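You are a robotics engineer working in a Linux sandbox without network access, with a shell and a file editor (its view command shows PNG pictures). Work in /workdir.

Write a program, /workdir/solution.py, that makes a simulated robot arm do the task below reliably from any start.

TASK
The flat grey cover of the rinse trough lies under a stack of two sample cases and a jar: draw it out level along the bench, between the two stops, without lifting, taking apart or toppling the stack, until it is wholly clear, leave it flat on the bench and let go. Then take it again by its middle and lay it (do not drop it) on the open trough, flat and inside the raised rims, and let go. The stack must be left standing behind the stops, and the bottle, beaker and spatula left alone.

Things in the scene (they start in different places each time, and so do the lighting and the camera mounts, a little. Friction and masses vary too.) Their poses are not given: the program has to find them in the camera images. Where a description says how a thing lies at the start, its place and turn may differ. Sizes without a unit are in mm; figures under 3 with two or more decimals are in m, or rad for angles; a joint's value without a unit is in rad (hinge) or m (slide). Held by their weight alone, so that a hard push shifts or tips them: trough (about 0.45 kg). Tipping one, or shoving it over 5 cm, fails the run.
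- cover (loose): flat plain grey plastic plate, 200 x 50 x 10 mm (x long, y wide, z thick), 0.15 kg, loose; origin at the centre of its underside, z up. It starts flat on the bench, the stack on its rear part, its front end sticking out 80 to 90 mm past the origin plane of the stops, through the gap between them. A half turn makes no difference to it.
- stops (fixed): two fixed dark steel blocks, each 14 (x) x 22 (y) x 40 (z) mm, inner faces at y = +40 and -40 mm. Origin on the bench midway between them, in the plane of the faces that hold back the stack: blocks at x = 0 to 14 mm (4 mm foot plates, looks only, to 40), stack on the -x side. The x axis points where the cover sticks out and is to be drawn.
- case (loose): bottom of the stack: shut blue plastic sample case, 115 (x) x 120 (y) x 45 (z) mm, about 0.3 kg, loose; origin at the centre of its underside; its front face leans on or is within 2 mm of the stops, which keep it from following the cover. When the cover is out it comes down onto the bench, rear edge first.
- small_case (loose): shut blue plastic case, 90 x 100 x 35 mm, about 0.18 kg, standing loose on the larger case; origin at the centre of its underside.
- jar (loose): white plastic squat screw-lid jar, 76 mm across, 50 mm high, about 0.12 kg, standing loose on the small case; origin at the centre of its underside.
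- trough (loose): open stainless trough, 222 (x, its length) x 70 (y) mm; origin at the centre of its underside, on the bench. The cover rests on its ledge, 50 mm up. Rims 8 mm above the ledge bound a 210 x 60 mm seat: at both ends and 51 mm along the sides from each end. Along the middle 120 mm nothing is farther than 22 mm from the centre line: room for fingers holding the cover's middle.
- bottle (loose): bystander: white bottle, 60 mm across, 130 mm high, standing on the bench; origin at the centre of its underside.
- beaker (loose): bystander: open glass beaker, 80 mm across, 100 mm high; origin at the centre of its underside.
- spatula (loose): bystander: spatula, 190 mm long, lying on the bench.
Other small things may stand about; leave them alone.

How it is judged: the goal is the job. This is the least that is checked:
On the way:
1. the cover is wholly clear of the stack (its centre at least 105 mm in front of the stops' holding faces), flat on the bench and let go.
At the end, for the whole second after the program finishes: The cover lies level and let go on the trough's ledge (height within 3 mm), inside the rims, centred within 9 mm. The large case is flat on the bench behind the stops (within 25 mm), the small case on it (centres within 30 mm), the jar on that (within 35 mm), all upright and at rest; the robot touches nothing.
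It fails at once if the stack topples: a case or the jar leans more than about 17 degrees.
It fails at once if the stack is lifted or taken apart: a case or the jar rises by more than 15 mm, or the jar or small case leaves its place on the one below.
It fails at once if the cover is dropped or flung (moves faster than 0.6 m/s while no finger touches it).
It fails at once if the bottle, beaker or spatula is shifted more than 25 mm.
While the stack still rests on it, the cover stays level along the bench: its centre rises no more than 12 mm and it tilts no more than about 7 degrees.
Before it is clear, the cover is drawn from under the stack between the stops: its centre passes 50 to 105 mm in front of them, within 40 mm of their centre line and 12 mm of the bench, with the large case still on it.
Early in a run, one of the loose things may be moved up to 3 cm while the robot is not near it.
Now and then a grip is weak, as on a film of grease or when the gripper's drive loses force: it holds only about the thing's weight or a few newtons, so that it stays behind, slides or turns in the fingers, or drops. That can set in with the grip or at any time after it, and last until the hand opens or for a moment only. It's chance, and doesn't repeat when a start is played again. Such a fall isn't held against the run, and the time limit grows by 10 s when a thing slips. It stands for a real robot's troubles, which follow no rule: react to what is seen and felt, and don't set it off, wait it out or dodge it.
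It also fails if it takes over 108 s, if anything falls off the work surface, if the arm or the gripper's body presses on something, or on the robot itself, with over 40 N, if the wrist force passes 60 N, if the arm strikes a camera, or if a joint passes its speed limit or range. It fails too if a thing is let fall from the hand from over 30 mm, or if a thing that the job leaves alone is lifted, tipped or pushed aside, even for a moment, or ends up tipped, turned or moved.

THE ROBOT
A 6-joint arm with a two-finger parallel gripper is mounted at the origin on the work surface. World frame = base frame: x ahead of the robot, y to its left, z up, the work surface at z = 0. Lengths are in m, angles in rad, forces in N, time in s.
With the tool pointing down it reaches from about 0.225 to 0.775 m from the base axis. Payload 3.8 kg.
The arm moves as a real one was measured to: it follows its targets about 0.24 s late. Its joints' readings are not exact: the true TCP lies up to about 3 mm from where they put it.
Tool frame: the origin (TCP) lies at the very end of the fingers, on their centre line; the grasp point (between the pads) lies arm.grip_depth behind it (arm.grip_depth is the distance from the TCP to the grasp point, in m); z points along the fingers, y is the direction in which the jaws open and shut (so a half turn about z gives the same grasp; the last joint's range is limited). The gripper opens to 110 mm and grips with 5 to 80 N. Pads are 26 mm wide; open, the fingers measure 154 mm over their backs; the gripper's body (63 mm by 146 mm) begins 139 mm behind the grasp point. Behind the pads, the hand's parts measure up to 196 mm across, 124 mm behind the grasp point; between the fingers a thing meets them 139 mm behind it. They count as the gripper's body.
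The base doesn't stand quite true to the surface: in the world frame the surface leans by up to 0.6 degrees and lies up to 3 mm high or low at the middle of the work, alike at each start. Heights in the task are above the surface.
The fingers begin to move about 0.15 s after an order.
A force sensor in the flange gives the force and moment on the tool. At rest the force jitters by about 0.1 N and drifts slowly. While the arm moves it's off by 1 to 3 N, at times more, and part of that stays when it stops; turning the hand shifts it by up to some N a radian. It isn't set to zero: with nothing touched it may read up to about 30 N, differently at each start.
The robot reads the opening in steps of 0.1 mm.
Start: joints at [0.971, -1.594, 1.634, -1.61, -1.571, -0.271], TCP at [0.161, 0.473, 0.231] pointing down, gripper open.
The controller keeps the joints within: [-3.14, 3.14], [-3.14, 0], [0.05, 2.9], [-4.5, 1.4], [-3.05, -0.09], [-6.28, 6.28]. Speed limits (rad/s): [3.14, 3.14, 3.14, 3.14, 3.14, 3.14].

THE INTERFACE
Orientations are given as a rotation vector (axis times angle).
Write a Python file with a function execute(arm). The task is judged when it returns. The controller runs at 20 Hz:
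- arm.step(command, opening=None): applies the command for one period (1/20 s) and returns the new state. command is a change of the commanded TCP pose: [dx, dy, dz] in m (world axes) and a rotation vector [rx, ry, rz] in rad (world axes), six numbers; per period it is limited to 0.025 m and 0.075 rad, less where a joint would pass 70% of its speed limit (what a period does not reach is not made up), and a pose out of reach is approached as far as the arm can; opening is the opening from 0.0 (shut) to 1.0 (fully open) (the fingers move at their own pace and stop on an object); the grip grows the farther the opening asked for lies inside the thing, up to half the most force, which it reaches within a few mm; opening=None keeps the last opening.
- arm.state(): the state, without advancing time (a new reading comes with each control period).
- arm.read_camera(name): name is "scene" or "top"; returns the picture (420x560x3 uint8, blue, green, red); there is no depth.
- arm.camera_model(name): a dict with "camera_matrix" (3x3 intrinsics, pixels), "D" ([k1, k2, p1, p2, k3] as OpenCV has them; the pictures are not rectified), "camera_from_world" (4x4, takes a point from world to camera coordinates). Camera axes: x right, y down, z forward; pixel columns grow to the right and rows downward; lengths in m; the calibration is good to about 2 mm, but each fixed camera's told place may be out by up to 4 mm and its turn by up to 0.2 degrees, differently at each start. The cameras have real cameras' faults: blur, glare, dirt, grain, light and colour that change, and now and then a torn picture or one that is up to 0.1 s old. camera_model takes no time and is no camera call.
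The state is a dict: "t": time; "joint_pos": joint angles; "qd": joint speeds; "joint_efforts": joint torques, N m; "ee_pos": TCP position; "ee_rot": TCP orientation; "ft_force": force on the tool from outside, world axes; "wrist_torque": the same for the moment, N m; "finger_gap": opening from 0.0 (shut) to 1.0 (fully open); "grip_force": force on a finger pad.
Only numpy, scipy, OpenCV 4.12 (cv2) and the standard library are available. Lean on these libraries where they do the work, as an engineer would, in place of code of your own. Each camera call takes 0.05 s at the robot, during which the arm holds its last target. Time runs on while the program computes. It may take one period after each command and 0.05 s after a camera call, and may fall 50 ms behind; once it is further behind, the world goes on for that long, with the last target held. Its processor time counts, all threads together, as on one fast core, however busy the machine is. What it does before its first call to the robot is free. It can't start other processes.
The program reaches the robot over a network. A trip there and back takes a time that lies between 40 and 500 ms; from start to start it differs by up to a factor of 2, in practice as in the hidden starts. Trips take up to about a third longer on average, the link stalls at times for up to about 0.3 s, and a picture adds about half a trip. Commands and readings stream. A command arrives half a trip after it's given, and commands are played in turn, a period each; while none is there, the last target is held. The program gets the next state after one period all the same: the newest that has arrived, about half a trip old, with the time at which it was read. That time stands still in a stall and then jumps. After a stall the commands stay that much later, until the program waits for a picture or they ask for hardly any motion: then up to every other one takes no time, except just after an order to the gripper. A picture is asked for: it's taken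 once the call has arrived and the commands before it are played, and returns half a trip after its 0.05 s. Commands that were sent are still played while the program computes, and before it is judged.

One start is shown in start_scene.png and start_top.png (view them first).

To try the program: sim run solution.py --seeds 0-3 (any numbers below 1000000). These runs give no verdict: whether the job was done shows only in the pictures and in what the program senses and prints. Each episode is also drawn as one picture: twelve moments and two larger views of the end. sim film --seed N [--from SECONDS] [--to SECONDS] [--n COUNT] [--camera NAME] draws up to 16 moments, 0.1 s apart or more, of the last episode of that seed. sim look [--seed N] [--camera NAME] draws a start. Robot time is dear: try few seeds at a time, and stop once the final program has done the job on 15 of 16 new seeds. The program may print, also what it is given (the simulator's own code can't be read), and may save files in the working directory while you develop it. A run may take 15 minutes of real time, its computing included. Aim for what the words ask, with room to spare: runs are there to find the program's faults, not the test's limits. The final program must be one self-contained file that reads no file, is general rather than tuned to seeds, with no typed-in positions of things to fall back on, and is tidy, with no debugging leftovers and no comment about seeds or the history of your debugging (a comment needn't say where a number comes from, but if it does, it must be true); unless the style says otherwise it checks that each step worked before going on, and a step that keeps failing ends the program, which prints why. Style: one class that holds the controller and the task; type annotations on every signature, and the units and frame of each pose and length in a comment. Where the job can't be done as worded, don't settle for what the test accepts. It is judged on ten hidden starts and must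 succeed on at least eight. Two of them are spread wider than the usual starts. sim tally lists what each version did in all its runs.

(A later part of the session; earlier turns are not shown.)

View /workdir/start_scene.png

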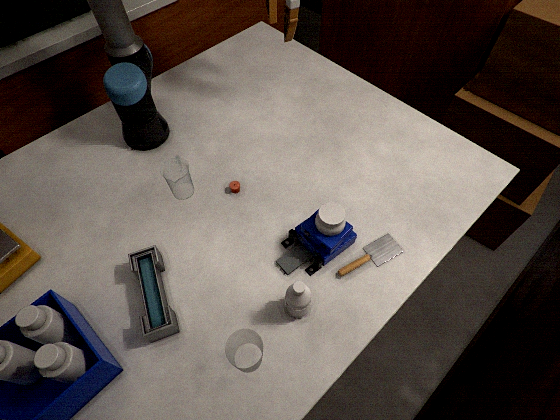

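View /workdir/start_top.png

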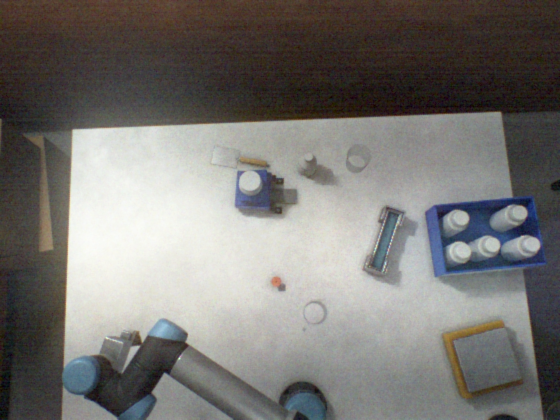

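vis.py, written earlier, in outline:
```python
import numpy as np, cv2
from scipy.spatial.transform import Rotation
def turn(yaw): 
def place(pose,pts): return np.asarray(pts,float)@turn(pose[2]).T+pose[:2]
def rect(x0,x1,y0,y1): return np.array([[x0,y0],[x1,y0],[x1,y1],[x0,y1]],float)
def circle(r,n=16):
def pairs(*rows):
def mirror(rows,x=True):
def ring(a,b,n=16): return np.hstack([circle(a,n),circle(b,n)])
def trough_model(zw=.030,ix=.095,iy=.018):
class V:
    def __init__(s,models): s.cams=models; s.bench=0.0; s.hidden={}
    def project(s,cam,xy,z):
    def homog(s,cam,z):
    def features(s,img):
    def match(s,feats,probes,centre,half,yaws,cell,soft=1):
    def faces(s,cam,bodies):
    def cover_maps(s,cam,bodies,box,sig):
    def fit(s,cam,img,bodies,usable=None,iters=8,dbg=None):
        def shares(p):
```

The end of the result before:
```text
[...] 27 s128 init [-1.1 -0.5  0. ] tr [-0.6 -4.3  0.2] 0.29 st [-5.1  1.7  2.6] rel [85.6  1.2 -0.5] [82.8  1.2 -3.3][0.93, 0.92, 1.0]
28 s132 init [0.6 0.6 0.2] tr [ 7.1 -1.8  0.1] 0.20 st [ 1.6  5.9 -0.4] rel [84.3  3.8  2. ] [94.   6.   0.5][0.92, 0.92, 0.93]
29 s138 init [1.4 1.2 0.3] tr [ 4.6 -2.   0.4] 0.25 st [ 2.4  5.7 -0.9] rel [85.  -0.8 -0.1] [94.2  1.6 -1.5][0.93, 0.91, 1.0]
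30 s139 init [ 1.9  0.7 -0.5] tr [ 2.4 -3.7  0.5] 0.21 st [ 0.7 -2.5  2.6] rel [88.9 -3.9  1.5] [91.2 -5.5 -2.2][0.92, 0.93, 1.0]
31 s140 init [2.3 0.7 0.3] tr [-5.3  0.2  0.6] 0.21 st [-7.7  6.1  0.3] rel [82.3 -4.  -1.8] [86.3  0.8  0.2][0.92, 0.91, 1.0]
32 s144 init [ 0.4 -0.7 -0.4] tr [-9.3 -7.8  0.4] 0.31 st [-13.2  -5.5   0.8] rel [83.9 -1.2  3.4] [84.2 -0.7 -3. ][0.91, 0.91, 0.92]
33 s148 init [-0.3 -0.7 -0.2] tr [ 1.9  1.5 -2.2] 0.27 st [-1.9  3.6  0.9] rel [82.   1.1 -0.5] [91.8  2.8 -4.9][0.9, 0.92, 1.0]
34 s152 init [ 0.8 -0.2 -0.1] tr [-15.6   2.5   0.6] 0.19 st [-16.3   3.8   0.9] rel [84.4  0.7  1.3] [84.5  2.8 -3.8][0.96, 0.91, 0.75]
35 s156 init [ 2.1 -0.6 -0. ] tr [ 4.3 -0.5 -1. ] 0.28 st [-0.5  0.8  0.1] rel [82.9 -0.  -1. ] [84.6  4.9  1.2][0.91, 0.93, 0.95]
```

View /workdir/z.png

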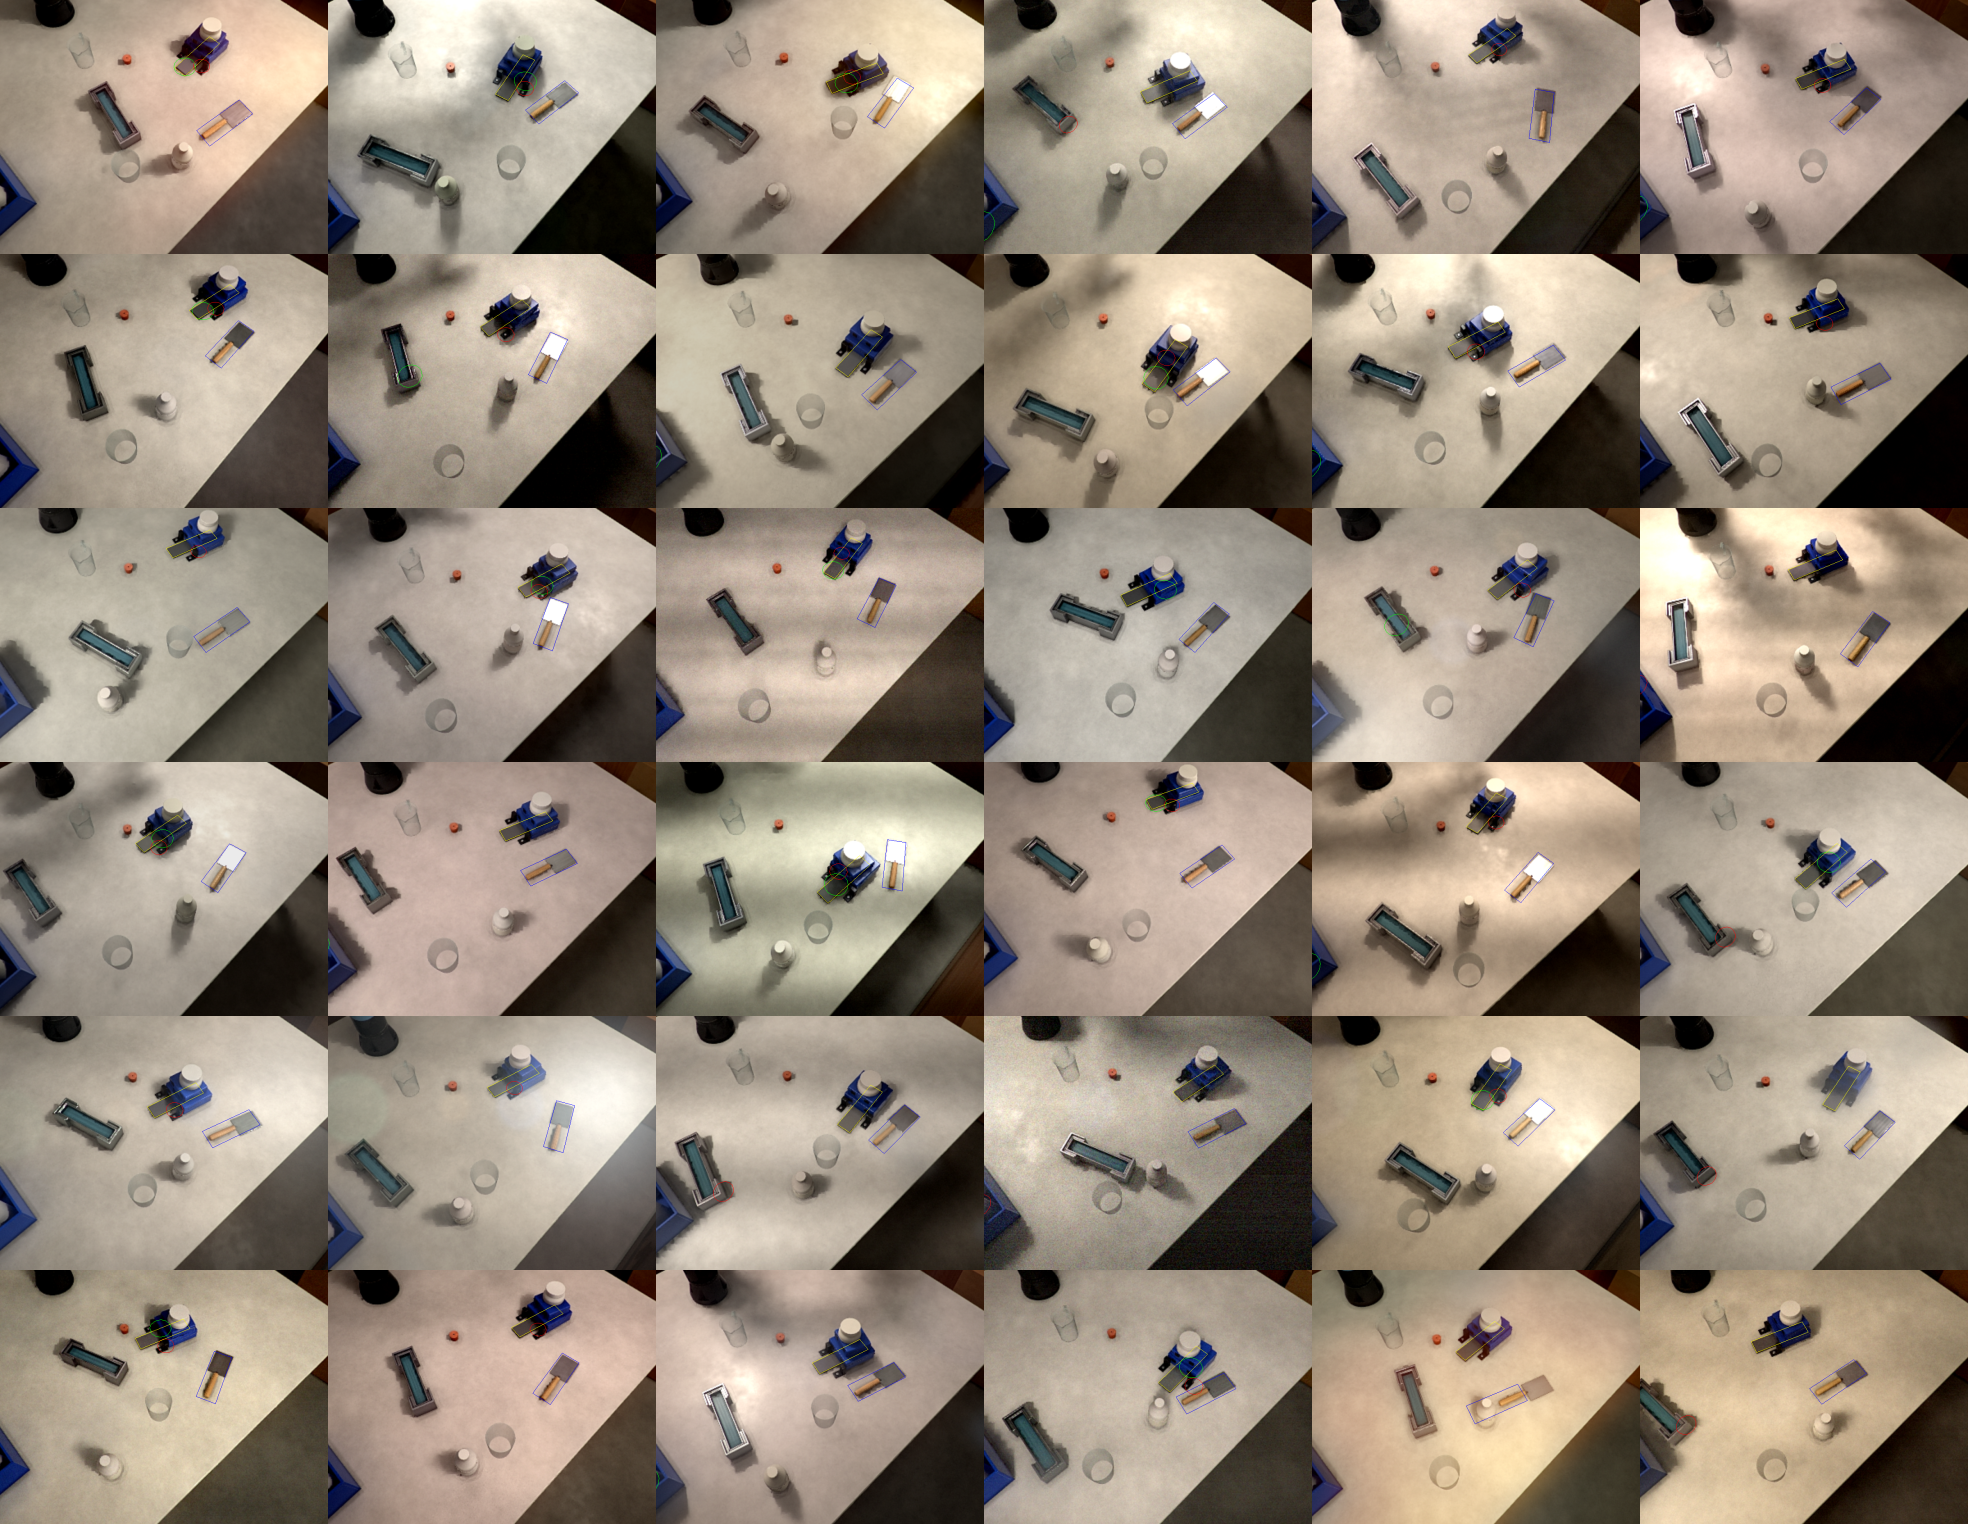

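```bash
cd /workdir; cat > t3.py <<'E'
from vis import *
import pickle,glob,time
from multiprocessing import Pool
cv2.setNumThreads(1)
P=pickle.load(open('t1.pkl','rb'))
def region(v,c,pose,poly,z0,z1):
    m=np.zeros((420,560),np.uint8); w=place(pose,poly)
    cv2.fillConvexPoly(m,cv2.convexHull(np.rint(np.vstack([v.project(c,w,z0),v.project(c,w,z1)])).astype(np.int32)),1); return m
def rounds(v,F,rings,centre,half,cell=.003):
    n=np.ceil(np.broadcast_to(half,2)/cell).astype(int); org=np.asarray(centre)-n*cell; G=np.array([[cell,0,org[0]],[0,cell,org[1]],[0,0,1]]); sc=0;W=0
    for c,f in F.items():
        for z,r,wt in rings:
            m=cv2.warpPerspective(f['dark'],v.homog(c,z)@G,tuple(2*n+1),flags=cv2.INTER_LINEAR|cv2.WARP_INVERSE_MAP,borderValue=np.nan)
            g=np.nan_to_num(cv2.Sobel(m,-1,1,0)+1j*cv2.Sobel(m,-1,0,1))/8; g=g*g/(abs(g)**2+.012**2)
            k=int(r/cell)+3; o=np.arange(-k,k+1)*cell; q=o+1j*o[:,None]; w=np.exp(-((abs(q)-r)/.003)**2); K=w/w.sum()*np.exp(2j*np.angle(q))
            sc=sc+wt*(cv2.filter2D(g.real.astype(np.float32),-1,K.real)+cv2.filter2D(g.imag.astype(np.float32),-1,K.imag)); W+=wt
    sc/=W; out=[]
    for i in range(3):
        _,t,_,a=cv2.minMaxLoc(sc); out.append((org+np.array(a)*cell,t)); cv2.circle(sc,a,int(.06/cell),-1,-1)
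    return out
BK=[(0,.039,1),(.1,.04,1)]; BT=[(0.002,.03,1),(.045,.03,1),(.085,.03,1),(.13,.013,1)]
def run(f):
    d=pickle.load(open(f,'rb')); v=V(d['models']); v.bench=.002; im={c:np.median(d['img'][c],0) for c in d['img']}
    a,b,st=P[f]; tr=(a+b)/2
    for c,p in(('scene',a),('top',b)):
        T=v.cams[c]['camera_from_world']; T[:3,3]+=T[:3,:2]@(p-tr)[:2]
    F={c:v.features(im[c]) for c in im}
    for c in F:
        m=region(v,c,tr,rect(-.113,.113,-.037,.037),0,.06)|region(v,c,st,rect(-.12,.04,-.07,.07),0,.06)|region(v,c,st,rect(-.11,-.01,-.05,.05),0,.14)
        F[c]['dark'][m>0]=np.nan
    o=np.clip(im['scene']*170/np.median(im['scene'][150:300,150:350]),0,255).astype(np.uint8); o=cv2.resize(o,None,fx=2,fy=2)
    def dr(p,poly,z,col,t): cv2.polylines(o,[np.rint(v.project('scene',p+poly,z)*2+.5).astype(np.int32)],True,col,t)
    msg=f[5:9]
    for R,r,col in((BK,.04,(0,255,0)),(BT,.03,(0,0,255))):
        res=rounds(v,F,R,(.55,0),(.37,.45))
        dr(res[0][0],circle(r),0,col,3);dr(res[1][0],circle(r),0,col,1); msg+=' | '+str([(np.round(p,2).tolist(),round(s,2)) for p,s in res])
        p2,s2=rounds(v,{'scene':F['scene']},R,res[0][0],.08)[0]; msg+=f' {np.hypot(*(p2-res[0][0]))*1e3:.0f} {s2:.2f}'
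    return msg,0,cv2.resize(o[200:820,160:960],None,fx=.41,fy=.41,interpolation=cv2.INTER_AREA)
fs=sorted(P)
with Pool(4) as p: R=p.map(run,fs)
for i,r in enumerate(R): print(i,r[0])
cv2.imwrite('z.png',np.vstack([np.hstack([r[2] for r in R[i:i+6]]) for i in range(0,36,6)]))
E
OMP_NUM_THREADS=1 python3 t3.py
```

View /workdir/z.png

```text
0 c179 | [([0.28, -0.05], 0.51), ([0.72, -0.2], 0.38), ([0.39, 0.06], 0.31)] 4 0.41 | [([0.38, 0.06], 0.41), ([0.28, -0.05], 0.4), ([0.72, -0.2], 0.32)] 53 0.20
1 c179 | [([0.28, -0.04], 0.51), ([0.79, -0.05], 0.51), ([0.73, -0.22], 0.28)] 6 0.48 | [([0.28, -0.05], 0.4), ([0.72, -0.22], 0.39), ([0.39, 0.07], 0.37)] 4 0.26
2 c179 | [([0.28, -0.05], 0.51), ([0.74, 0.03], 0.5), ([0.6, 0.13], 0.3)] 4 0.45 | [([0.29, -0.05], 0.42), ([0.39, 0.06], 0.36), ([0.74, 0.03], 0.33)] 6 0.26
3 c179 | [([0.78, -0.08], 0.51), ([0.29, -0.05], 0.32), ([0.29, 0.15], 0.29)] 3 0.52 | [([0.73, -0.18], 0.39), ([0.38, 0.06], 0.34), ([0.78, -0.09], 0.3)] 26 0.39
4 c179 | [([0.79, -0.19], 0.52), ([0.28, -0.05], 0.39), ([0.78, -0.03], 0.27)] 0 0.56 | [([0.39, 0.06], 0.43), ([0.79, -0.03], 0.39), ([0.8, -0.2], 0.39)] 74 0.20
5 c179 | [([0.78, -0.06], 0.52), ([0.28, -0.05], 0.47), ([0.79, -0.26], 0.32)] 0 0.54 | [([0.28, -0.05], 0.45), ([0.38, 0.07], 0.42), ([0.77, -0.26], 0.4)] 3 0.37
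6 c179 | [([0.74, -0.25], 0.52), ([0.28, -0.05], 0.47), ([0.38, 0.07], 0.3)] 6 0.48 | [([0.38, 0.06], 0.44), ([0.29, -0.05], 0.39), ([0.74, -0.25], 0.37)] 4 0.22
7 c179 | [([0.79, -0.26], 0.48), ([0.39, 0.06], 0.28), ([0.74, 0.01], 0.26)] 3 0.53 | [([0.38, 0.06], 0.38), ([0.79, -0.26], 0.36), ([0.73, 0.01], 0.31)] 78 0.21
8 c179 | [([0.28, -0.05], 0.51), ([0.73, -0.1], 0.51), ([0.74, 0.33], 0.24)] 3 0.46 | [([0.29, -0.05], 0.39), ([0.39, 0.07], 0.34), ([0.73, -0.1], 0.31)] 6 0.23
9 c179 | [([0.78, -0.04], 0.46), ([0.29, -0.05], 0.36), ([0.26, 0.14], 0.23)] 3 0.45 | [([0.78, -0.24], 0.33), ([0.78, -0.04], 0.33), ([0.29, -0.05], 0.32)] 26 0.36
10 c179 | [([0.28, -0.05], 0.49), ([0.76, -0.24], 0.49), ([0.78, -0.04], 0.33)] 6 0.47 | [([0.77, -0.03], 0.44), ([0.39, 0.06], 0.42), ([0.29, -0.05], 0.38)] 25 0.49
11 c179 | [([0.27, -0.05], 0.46), ([0.78, -0.23], 0.39), ([0.46, 0.14], 0.25)] 3 0.51 | [([0.28, -0.06], 0.38), ([0.78, -0.23], 0.37), ([0.39, 0.07], 0.37)] 0 0.30
12 c179 | [([0.74, 0.0], 0.47), ([0.28, -0.05], 0.46), ([0.44, 0.26], 0.28)] 3 0.39 | [([0.73, -0.26], 0.4), ([0.29, -0.05], 0.39), ([0.39, 0.07], 0.35)] 0 0.45
13 c179 | [([0.77, -0.27], 0.51), ([0.28, -0.05], 0.5), ([0.39, 0.05], 0.25)] 0 0.52 | [([0.28, -0.05], 0.4), ([0.39, 0.06], 0.37), ([0.72, 0.04], 0.37)] 9 0.24
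14 c179 | [([0.74, -0.28], 0.5), ([0.76, -0.05], 0.35), ([0.7, 0.3], 0.28)] 7 0.47 | [([0.77, -0.05], 0.4), ([0.38, 0.07], 0.4), ([0.75, -0.28], 0.35)] 0 0.47
15 c179 | [([0.78, -0.2], 0.55), ([0.78, -0.02], 0.34), ([0.53, 0.07], 0.25)] 7 0.54 | [([0.79, -0.03], 0.41), ([0.38, 0.07], 0.4), ([0.78, -0.2], 0.4)] 0 0.57
16 c179 | [([0.77, -0.23], 0.52), ([0.39, 0.07], 0.24), ([0.6, 0.17], 0.21)] 6 0.48 | [([0.39, 0.06], 0.4), ([0.7, -0.02], 0.37), ([0.77, -0.23], 0.36)] 11 0.21
17 c179 | [([0.77, -0.21], 0.52), ([0.72, -0.07], 0.3), ([0.28, -0.04], 0.3)] 3 0.54 | [([0.73, -0.07], 0.43), ([0.39, 0.06], 0.36), ([0.78, -0.21], 0.33)] 24 0.41
18 c179 | [([0.73, -0.23], 0.51), ([0.28, -0.05], 0.43), ([0.25, 0.2], 0.29)] 6 0.53 | [([0.39, 0.06], 0.38), ([0.76, -0.0], 0.35), ([0.29, -0.05], 0.34)] 75 0.21
19 c179 | [([0.75, -0.23], 0.56), ([0.28, -0.05], 0.49), ([0.39, 0.07], 0.27)] 3 0.54 | [([0.29, -0.05], 0.4), ([0.39, 0.07], 0.38), ([0.78, -0.05], 0.36)] 3 0.25
20 s106 | [([0.77, -0.11], 0.54), ([0.28, -0.05], 0.48), ([0.75, -0.22], 0.24)] 0 0.57 | [([0.28, -0.05], 0.44), ([0.39, 0.06], 0.38), ([0.75, -0.23], 0.37)] 3 0.32
21 s112 | [([0.77, -0.13], 0.51), ([0.29, -0.23], 0.3), ([0.38, 0.05], 0.27)] 3 0.47 | [([0.38, 0.06], 0.4), ([0.75, -0.25], 0.37), ([0.78, -0.14], 0.33)] 38 0.24
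22 s116 | [([0.85, -0.17], 0.48), ([0.28, -0.05], 0.34), ([0.71, -0.06], 0.27)] 3 0.55 | [([0.71, -0.06], 0.45), ([0.85, -0.17], 0.41), ([0.38, 0.06], 0.36)] 0 0.42
23 s121 | [([0.28, -0.05], 0.55), ([0.72, -0.05], 0.51), ([0.74, -0.21], 0.24)] 0 0.41 | [([0.28, -0.05], 0.38), ([0.72, -0.05], 0.36), ([0.38, 0.06], 0.36)] 9 0.24
24 s122 | [([0.74, -0.17], 0.54), ([0.54, 0.05], 0.25), ([0.38, 0.06], 0.25)] 0 0.50 | [([0.38, 0.06], 0.41), ([0.75, -0.17], 0.35), ([0.76, -0.03], 0.34)] 11 0.20
25 s123 | [([0.73, -0.1], 0.48), ([0.28, -0.05], 0.48), ([0.37, 0.08], 0.25)] 3 0.51 | [([0.38, 0.07], 0.4), ([0.29, -0.05], 0.4), ([0.73, -0.1], 0.3)] 9 0.17
26 s124 | [([0.29, -0.05], 0.48), ([0.72, -0.04], 0.47), ([0.42, -0.45], 0.24)] 7 0.45 | [([0.39, 0.07], 0.41), ([0.29, -0.05], 0.38), ([0.72, -0.04], 0.32)] 3 0.17
27 s128 | [([0.28, -0.05], 0.5), ([0.75, -0.22], 0.5), ([0.79, -0.07], 0.25)] 4 0.39 | [([0.28, -0.05], 0.41), ([0.78, -0.07], 0.4), ([0.39, 0.07], 0.37)] 4 0.24
28 s132 | [([0.28, -0.05], 0.53), ([0.75, -0.27], 0.44), ([0.39, 0.06], 0.28)] 3 0.43 | [([0.8, -0.05], 0.41), ([0.28, -0.05], 0.39), ([0.39, 0.06], 0.36)] 3 0.42
29 s138 | [([0.73, -0.25], 0.51), ([0.28, -0.05], 0.5), ([0.37, 0.07], 0.26)] 6 0.48 | [([0.28, -0.05], 0.43), ([0.38, 0.06], 0.39), ([0.73, -0.25], 0.3)] 3 0.27
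30 s139 | [([0.72, -0.04], 0.53), ([0.48, 0.09], 0.29), ([0.38, 0.05], 0.28)] 3 0.48 | [([0.38, 0.06], 0.4), ([0.76, -0.26], 0.4), ([0.72, -0.04], 0.34)] 9 0.18
31 s140 | [([0.78, -0.09], 0.54), ([0.76, -0.2], 0.28), ([0.54, 0.26], 0.26)] 3 0.51 | [([0.38, 0.07], 0.4), ([0.76, -0.19], 0.33), ([0.78, -0.09], 0.33)] 7 0.22
32 s144 | [([0.72, -0.02], 0.48), ([0.28, -0.05], 0.44), ([0.78, -0.24], 0.33)] 0 0.46 | [([0.77, -0.24], 0.4), ([0.28, -0.05], 0.39), ([0.39, 0.07], 0.36)] 24 0.48
33 s148 | [([0.75, -0.25], 0.52), ([0.28, -0.05], 0.45), ([0.73, -0.03], 0.33)] 0 0.53 | [([0.74, -0.03], 0.44), ([0.38, 0.06], 0.39), ([0.29, -0.06], 0.36)] 0 0.59
34 s152 | [([0.77, -0.21], 0.55), ([0.28, -0.05], 0.5), ([0.71, -0.02], 0.36)] 3 0.50 | [([0.28, -0.05], 0.42), ([0.72, -0.01], 0.4), ([0.78, -0.21], 0.39)] 9 0.27
35 s156 | [([0.79, -0.21], 0.58), ([0.28, -0.06], 0.49), ([0.43, 0.02], 0.25)] 0 0.56 | [([0.8, -0.22], 0.39), ([0.29, -0.06], 0.39), ([0.8, -0.03], 0.35)] 0 0.51
```

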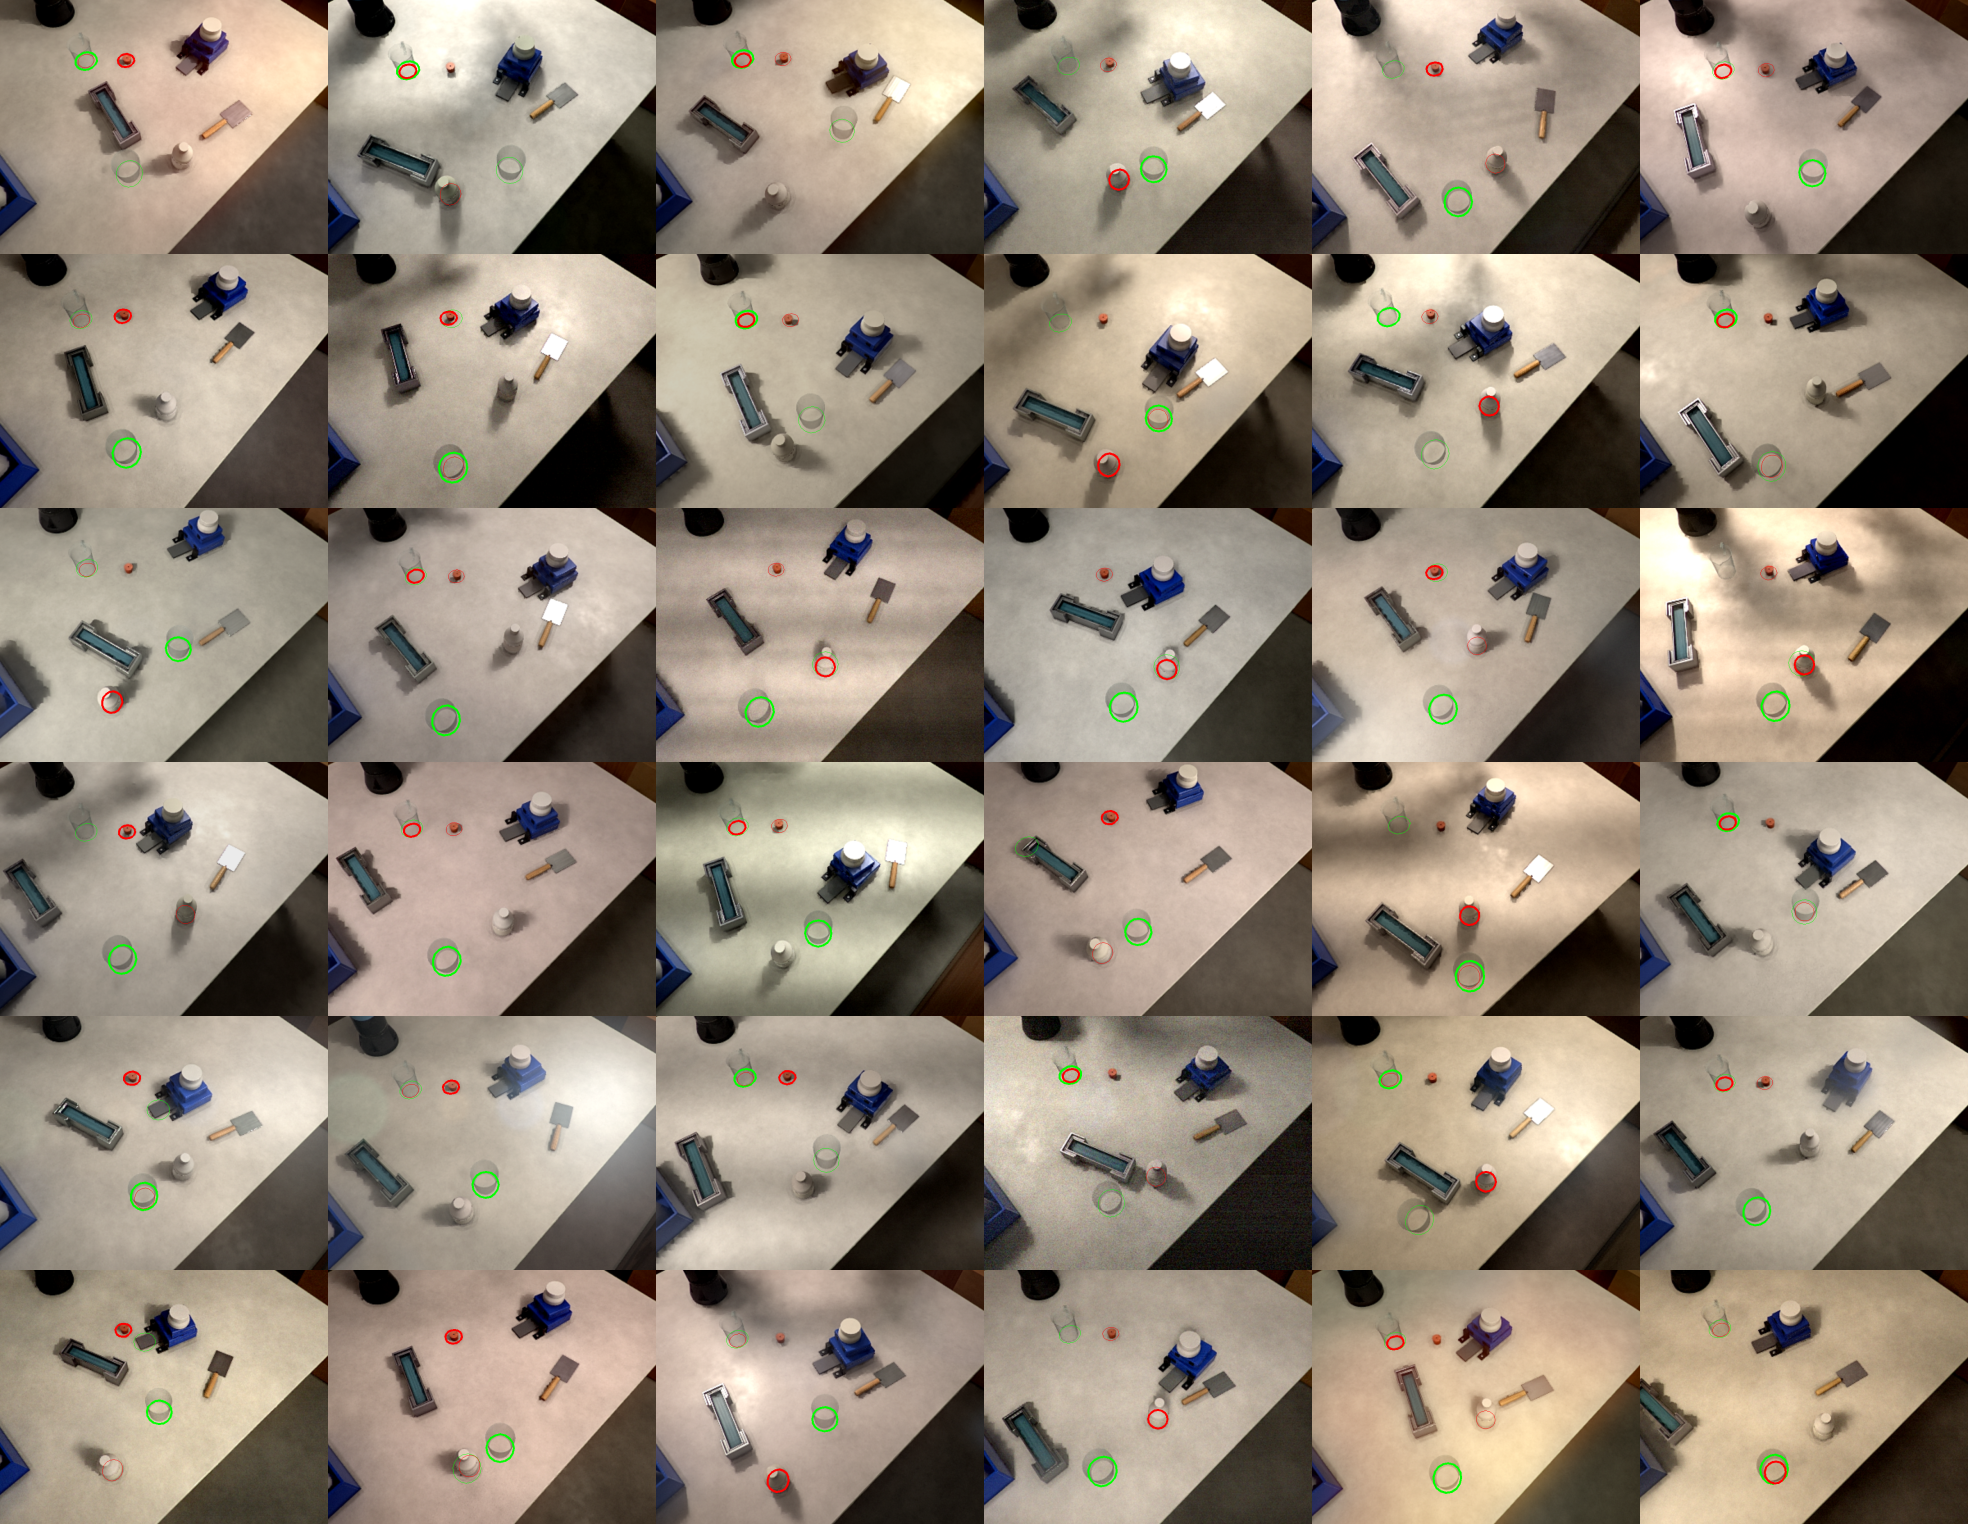

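```bash
cd /workdir; python3 - <<'E'
s=open('t3.py').read()
s=s[:s.index("    for R,r,col in")]+'''
    for p,sc in rounds(v,F,BK,(.55,0),(.37,.45))[:2]:
        if sc>.36:
            for c in F: F[c]['dark'][region(v,c,np.r_[p,0],circle(.045),0,.1)>0]=np.nan
    for c in F: F[c]['dark'][region(v,c,np.r_[.387,.065,0],circle(.025),0,.03)>0]=np.nan
    res=rounds(v,F,BT,(.57,0),(.35,.45)); dr(res[0][0],circle(.03),0,(0,0,255),3)
    p2,s2=rounds(v,{'scene':F['scene']},BT,res[0][0],.04)[0]
    msg+=str([(np.round(p,2).tolist(),round(s,2)) for p,s in res])+f' {np.hypot(*(p2-res[0][0]))*1e3:.0f} {s2:.2f}'
    tab=[[rounds(v,F,[(z,r,1)],res[0][0],.048)[0][1] for r in (.011,.013,.015,.028,.031)] for z in(0,.02,.04,.06,.07,.08,.09,.11,.12,.13)]
    return msg,tab,cv2.resize(o[200:820,160:960],None,fx=.41,fy=.41,interpolation=cv2.INTER_AREA)
'''+s[s.index("fs=sorted"):]+"print(np.mean([r[1] for r in R],0).round(2))\n"
s=s.replace("BT=[(0.002,.03,1),(.045,.03,1),(.085,.03,1),(.13,.013,1)]","BT=[(0.002,.03,1),(.04,.03,.5),(.075,.03,1),(.13,.013,1.5)]")
open('t4.py','w').write(s)
E
OMP_NUM_THREADS=1 python3 t4.py
```

View /workdir/z.png

```text
0 c179[([0.8, -0.05], 0.32), ([0.55, 0.19], 0.2), ([0.25, 0.41], 0.18)] 3 0.42
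1 c179[([0.72, -0.22], 0.43), ([0.78, -0.27], 0.26), ([0.58, -0.45], 0.21)] 3 0.39
2 c179[([0.77, -0.25], 0.31), ([0.27, 0.4], 0.22), ([0.59, 0.13], 0.19)] 7 0.28
3 c179[([0.73, -0.18], 0.43), ([0.28, -0.05], 0.24), ([0.28, 0.14], 0.19)] 3 0.40
4 c179[([0.79, -0.03], 0.43), ([0.46, 0.21], 0.24), ([0.72, -0.32], 0.18)] 3 0.41
5 c179[([0.77, -0.26], 0.44), ([0.86, -0.26], 0.23), ([0.51, 0.13], 0.22)] 27 0.46
6 c179[([0.74, -0.08], 0.28), ([0.27, 0.41], 0.18), ([0.68, -0.09], 0.17)] 0 0.32
7 c179[([0.73, 0.01], 0.31), ([0.74, 0.23], 0.22), ([0.77, -0.06], 0.22)] 3 0.31
8 c179[([0.75, -0.22], 0.27), ([0.64, -0.44], 0.24), ([0.24, 0.36], 0.22)] 0 0.44
9 c179[([0.78, -0.24], 0.35), ([0.29, -0.05], 0.3), ([0.25, 0.14], 0.19)] 25 0.39
10 c179[([0.77, -0.02], 0.49), ([0.82, -0.08], 0.23), ([0.55, 0.03], 0.22)] 0 0.47
11 c179[([0.71, -0.0], 0.37), ([0.46, 0.13], 0.23), ([0.24, 0.38], 0.22)] 3 0.32
12 c179[([0.73, -0.26], 0.4), ([0.43, 0.25], 0.24), ([0.39, -0.41], 0.19)] 4 0.48
13 c179[([0.72, 0.04], 0.38), ([0.24, 0.41], 0.21), ([0.6, 0.21], 0.18)] 3 0.43
14 c179[([0.77, -0.05], 0.4), ([0.53, 0.21], 0.21), ([0.72, -0.02], 0.18)] 3 0.51
15 c179[([0.79, -0.03], 0.42), ([0.52, 0.06], 0.22), ([0.27, 0.41], 0.18)] 3 0.63
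16 c179[([0.7, -0.02], 0.4), ([0.6, 0.16], 0.18), ([0.57, -0.43], 0.18)] 3 0.45
17 c179[([0.73, -0.07], 0.47), ([0.28, -0.05], 0.28), ([0.46, 0.13], 0.23)] 0 0.46
18 c179[([0.76, -0.0], 0.34), ([0.47, 0.07], 0.26), ([0.24, 0.41], 0.23)] 0 0.43
19 c179[([0.78, -0.05], 0.39), ([0.52, 0.2], 0.22), ([0.56, -0.45], 0.2)] 3 0.45
20 s106[([0.75, -0.23], 0.41), ([0.26, 0.4], 0.19), ([0.73, 0.3], 0.16)] 0 0.37
21 s112[([0.75, -0.25], 0.38), ([0.43, 0.23], 0.22), ([0.28, -0.24], 0.18)] 3 0.56
22 s116[([0.71, -0.06], 0.48), ([0.29, -0.05], 0.22), ([0.46, 0.16], 0.21)] 0 0.45
23 s121[([0.72, -0.21], 0.3), ([0.26, 0.41], 0.2), ([0.62, 0.02], 0.18)] 4 0.31
24 s122[([0.76, -0.03], 0.4), ([0.53, 0.04], 0.25), ([0.26, 0.4], 0.2)] 0 0.50
25 s123[([0.75, -0.2], 0.34), ([0.5, 0.16], 0.21), ([0.41, 0.23], 0.2)] 3 0.42
26 s124[([0.75, -0.15], 0.27), ([0.24, 0.37], 0.17), ([0.67, 0.09], 0.17)] 3 0.31
27 s128[([0.78, -0.07], 0.44), ([0.24, 0.4], 0.19), ([0.61, 0.19], 0.18)] 3 0.42
28 s132[([0.8, -0.05], 0.48), ([0.57, 0.12], 0.2), ([0.25, 0.41], 0.18)] 0 0.50
29 s138[([0.69, 0.0], 0.25), ([0.26, 0.41], 0.22), ([0.61, 0.17], 0.19)] 0 0.31
30 s139[([0.76, -0.26], 0.41), ([0.46, 0.08], 0.25), ([0.7, -0.29], 0.2)] 6 0.55
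31 s140[([0.76, -0.19], 0.36), ([0.53, 0.25], 0.22), ([0.25, 0.41], 0.16)] 9 0.42
32 s144[([0.76, -0.24], 0.45), ([0.85, -0.26], 0.21), ([0.57, 0.1], 0.18)] 0 0.43
33 s148[([0.74, -0.03], 0.45), ([0.34, -0.45], 0.19), ([0.26, 0.41], 0.17)] 3 0.60
34 s152[([0.72, -0.01], 0.44), ([0.66, 0.0], 0.25), ([0.49, 0.1], 0.23)] 4 0.50
35 s156[([0.8, -0.03], 0.39), ([0.43, 0.01], 0.27), ([0.43, 0.24], 0.16)] 3 0.49
[[0.36 0.37 0.36 0.42 0.44]
 [0.39 0.39 0.37 0.4  0.41]
 [0.44 0.45 0.41 0.38 0.41]
 [0.4  0.4  0.37 0.33 0.36]
 [0.4  0.41 0.38 0.32 0.34]
 [0.47 0.47 0.43 0.35 0.36]
 [0.49 0.49 0.43 0.34 0.33]
 [0.32 0.31 0.29 0.25 0.24]
 [0.4  0.37 0.33 0.25 0.23]
 [0.59 0.53 0.4  0.26 0.23]]
```

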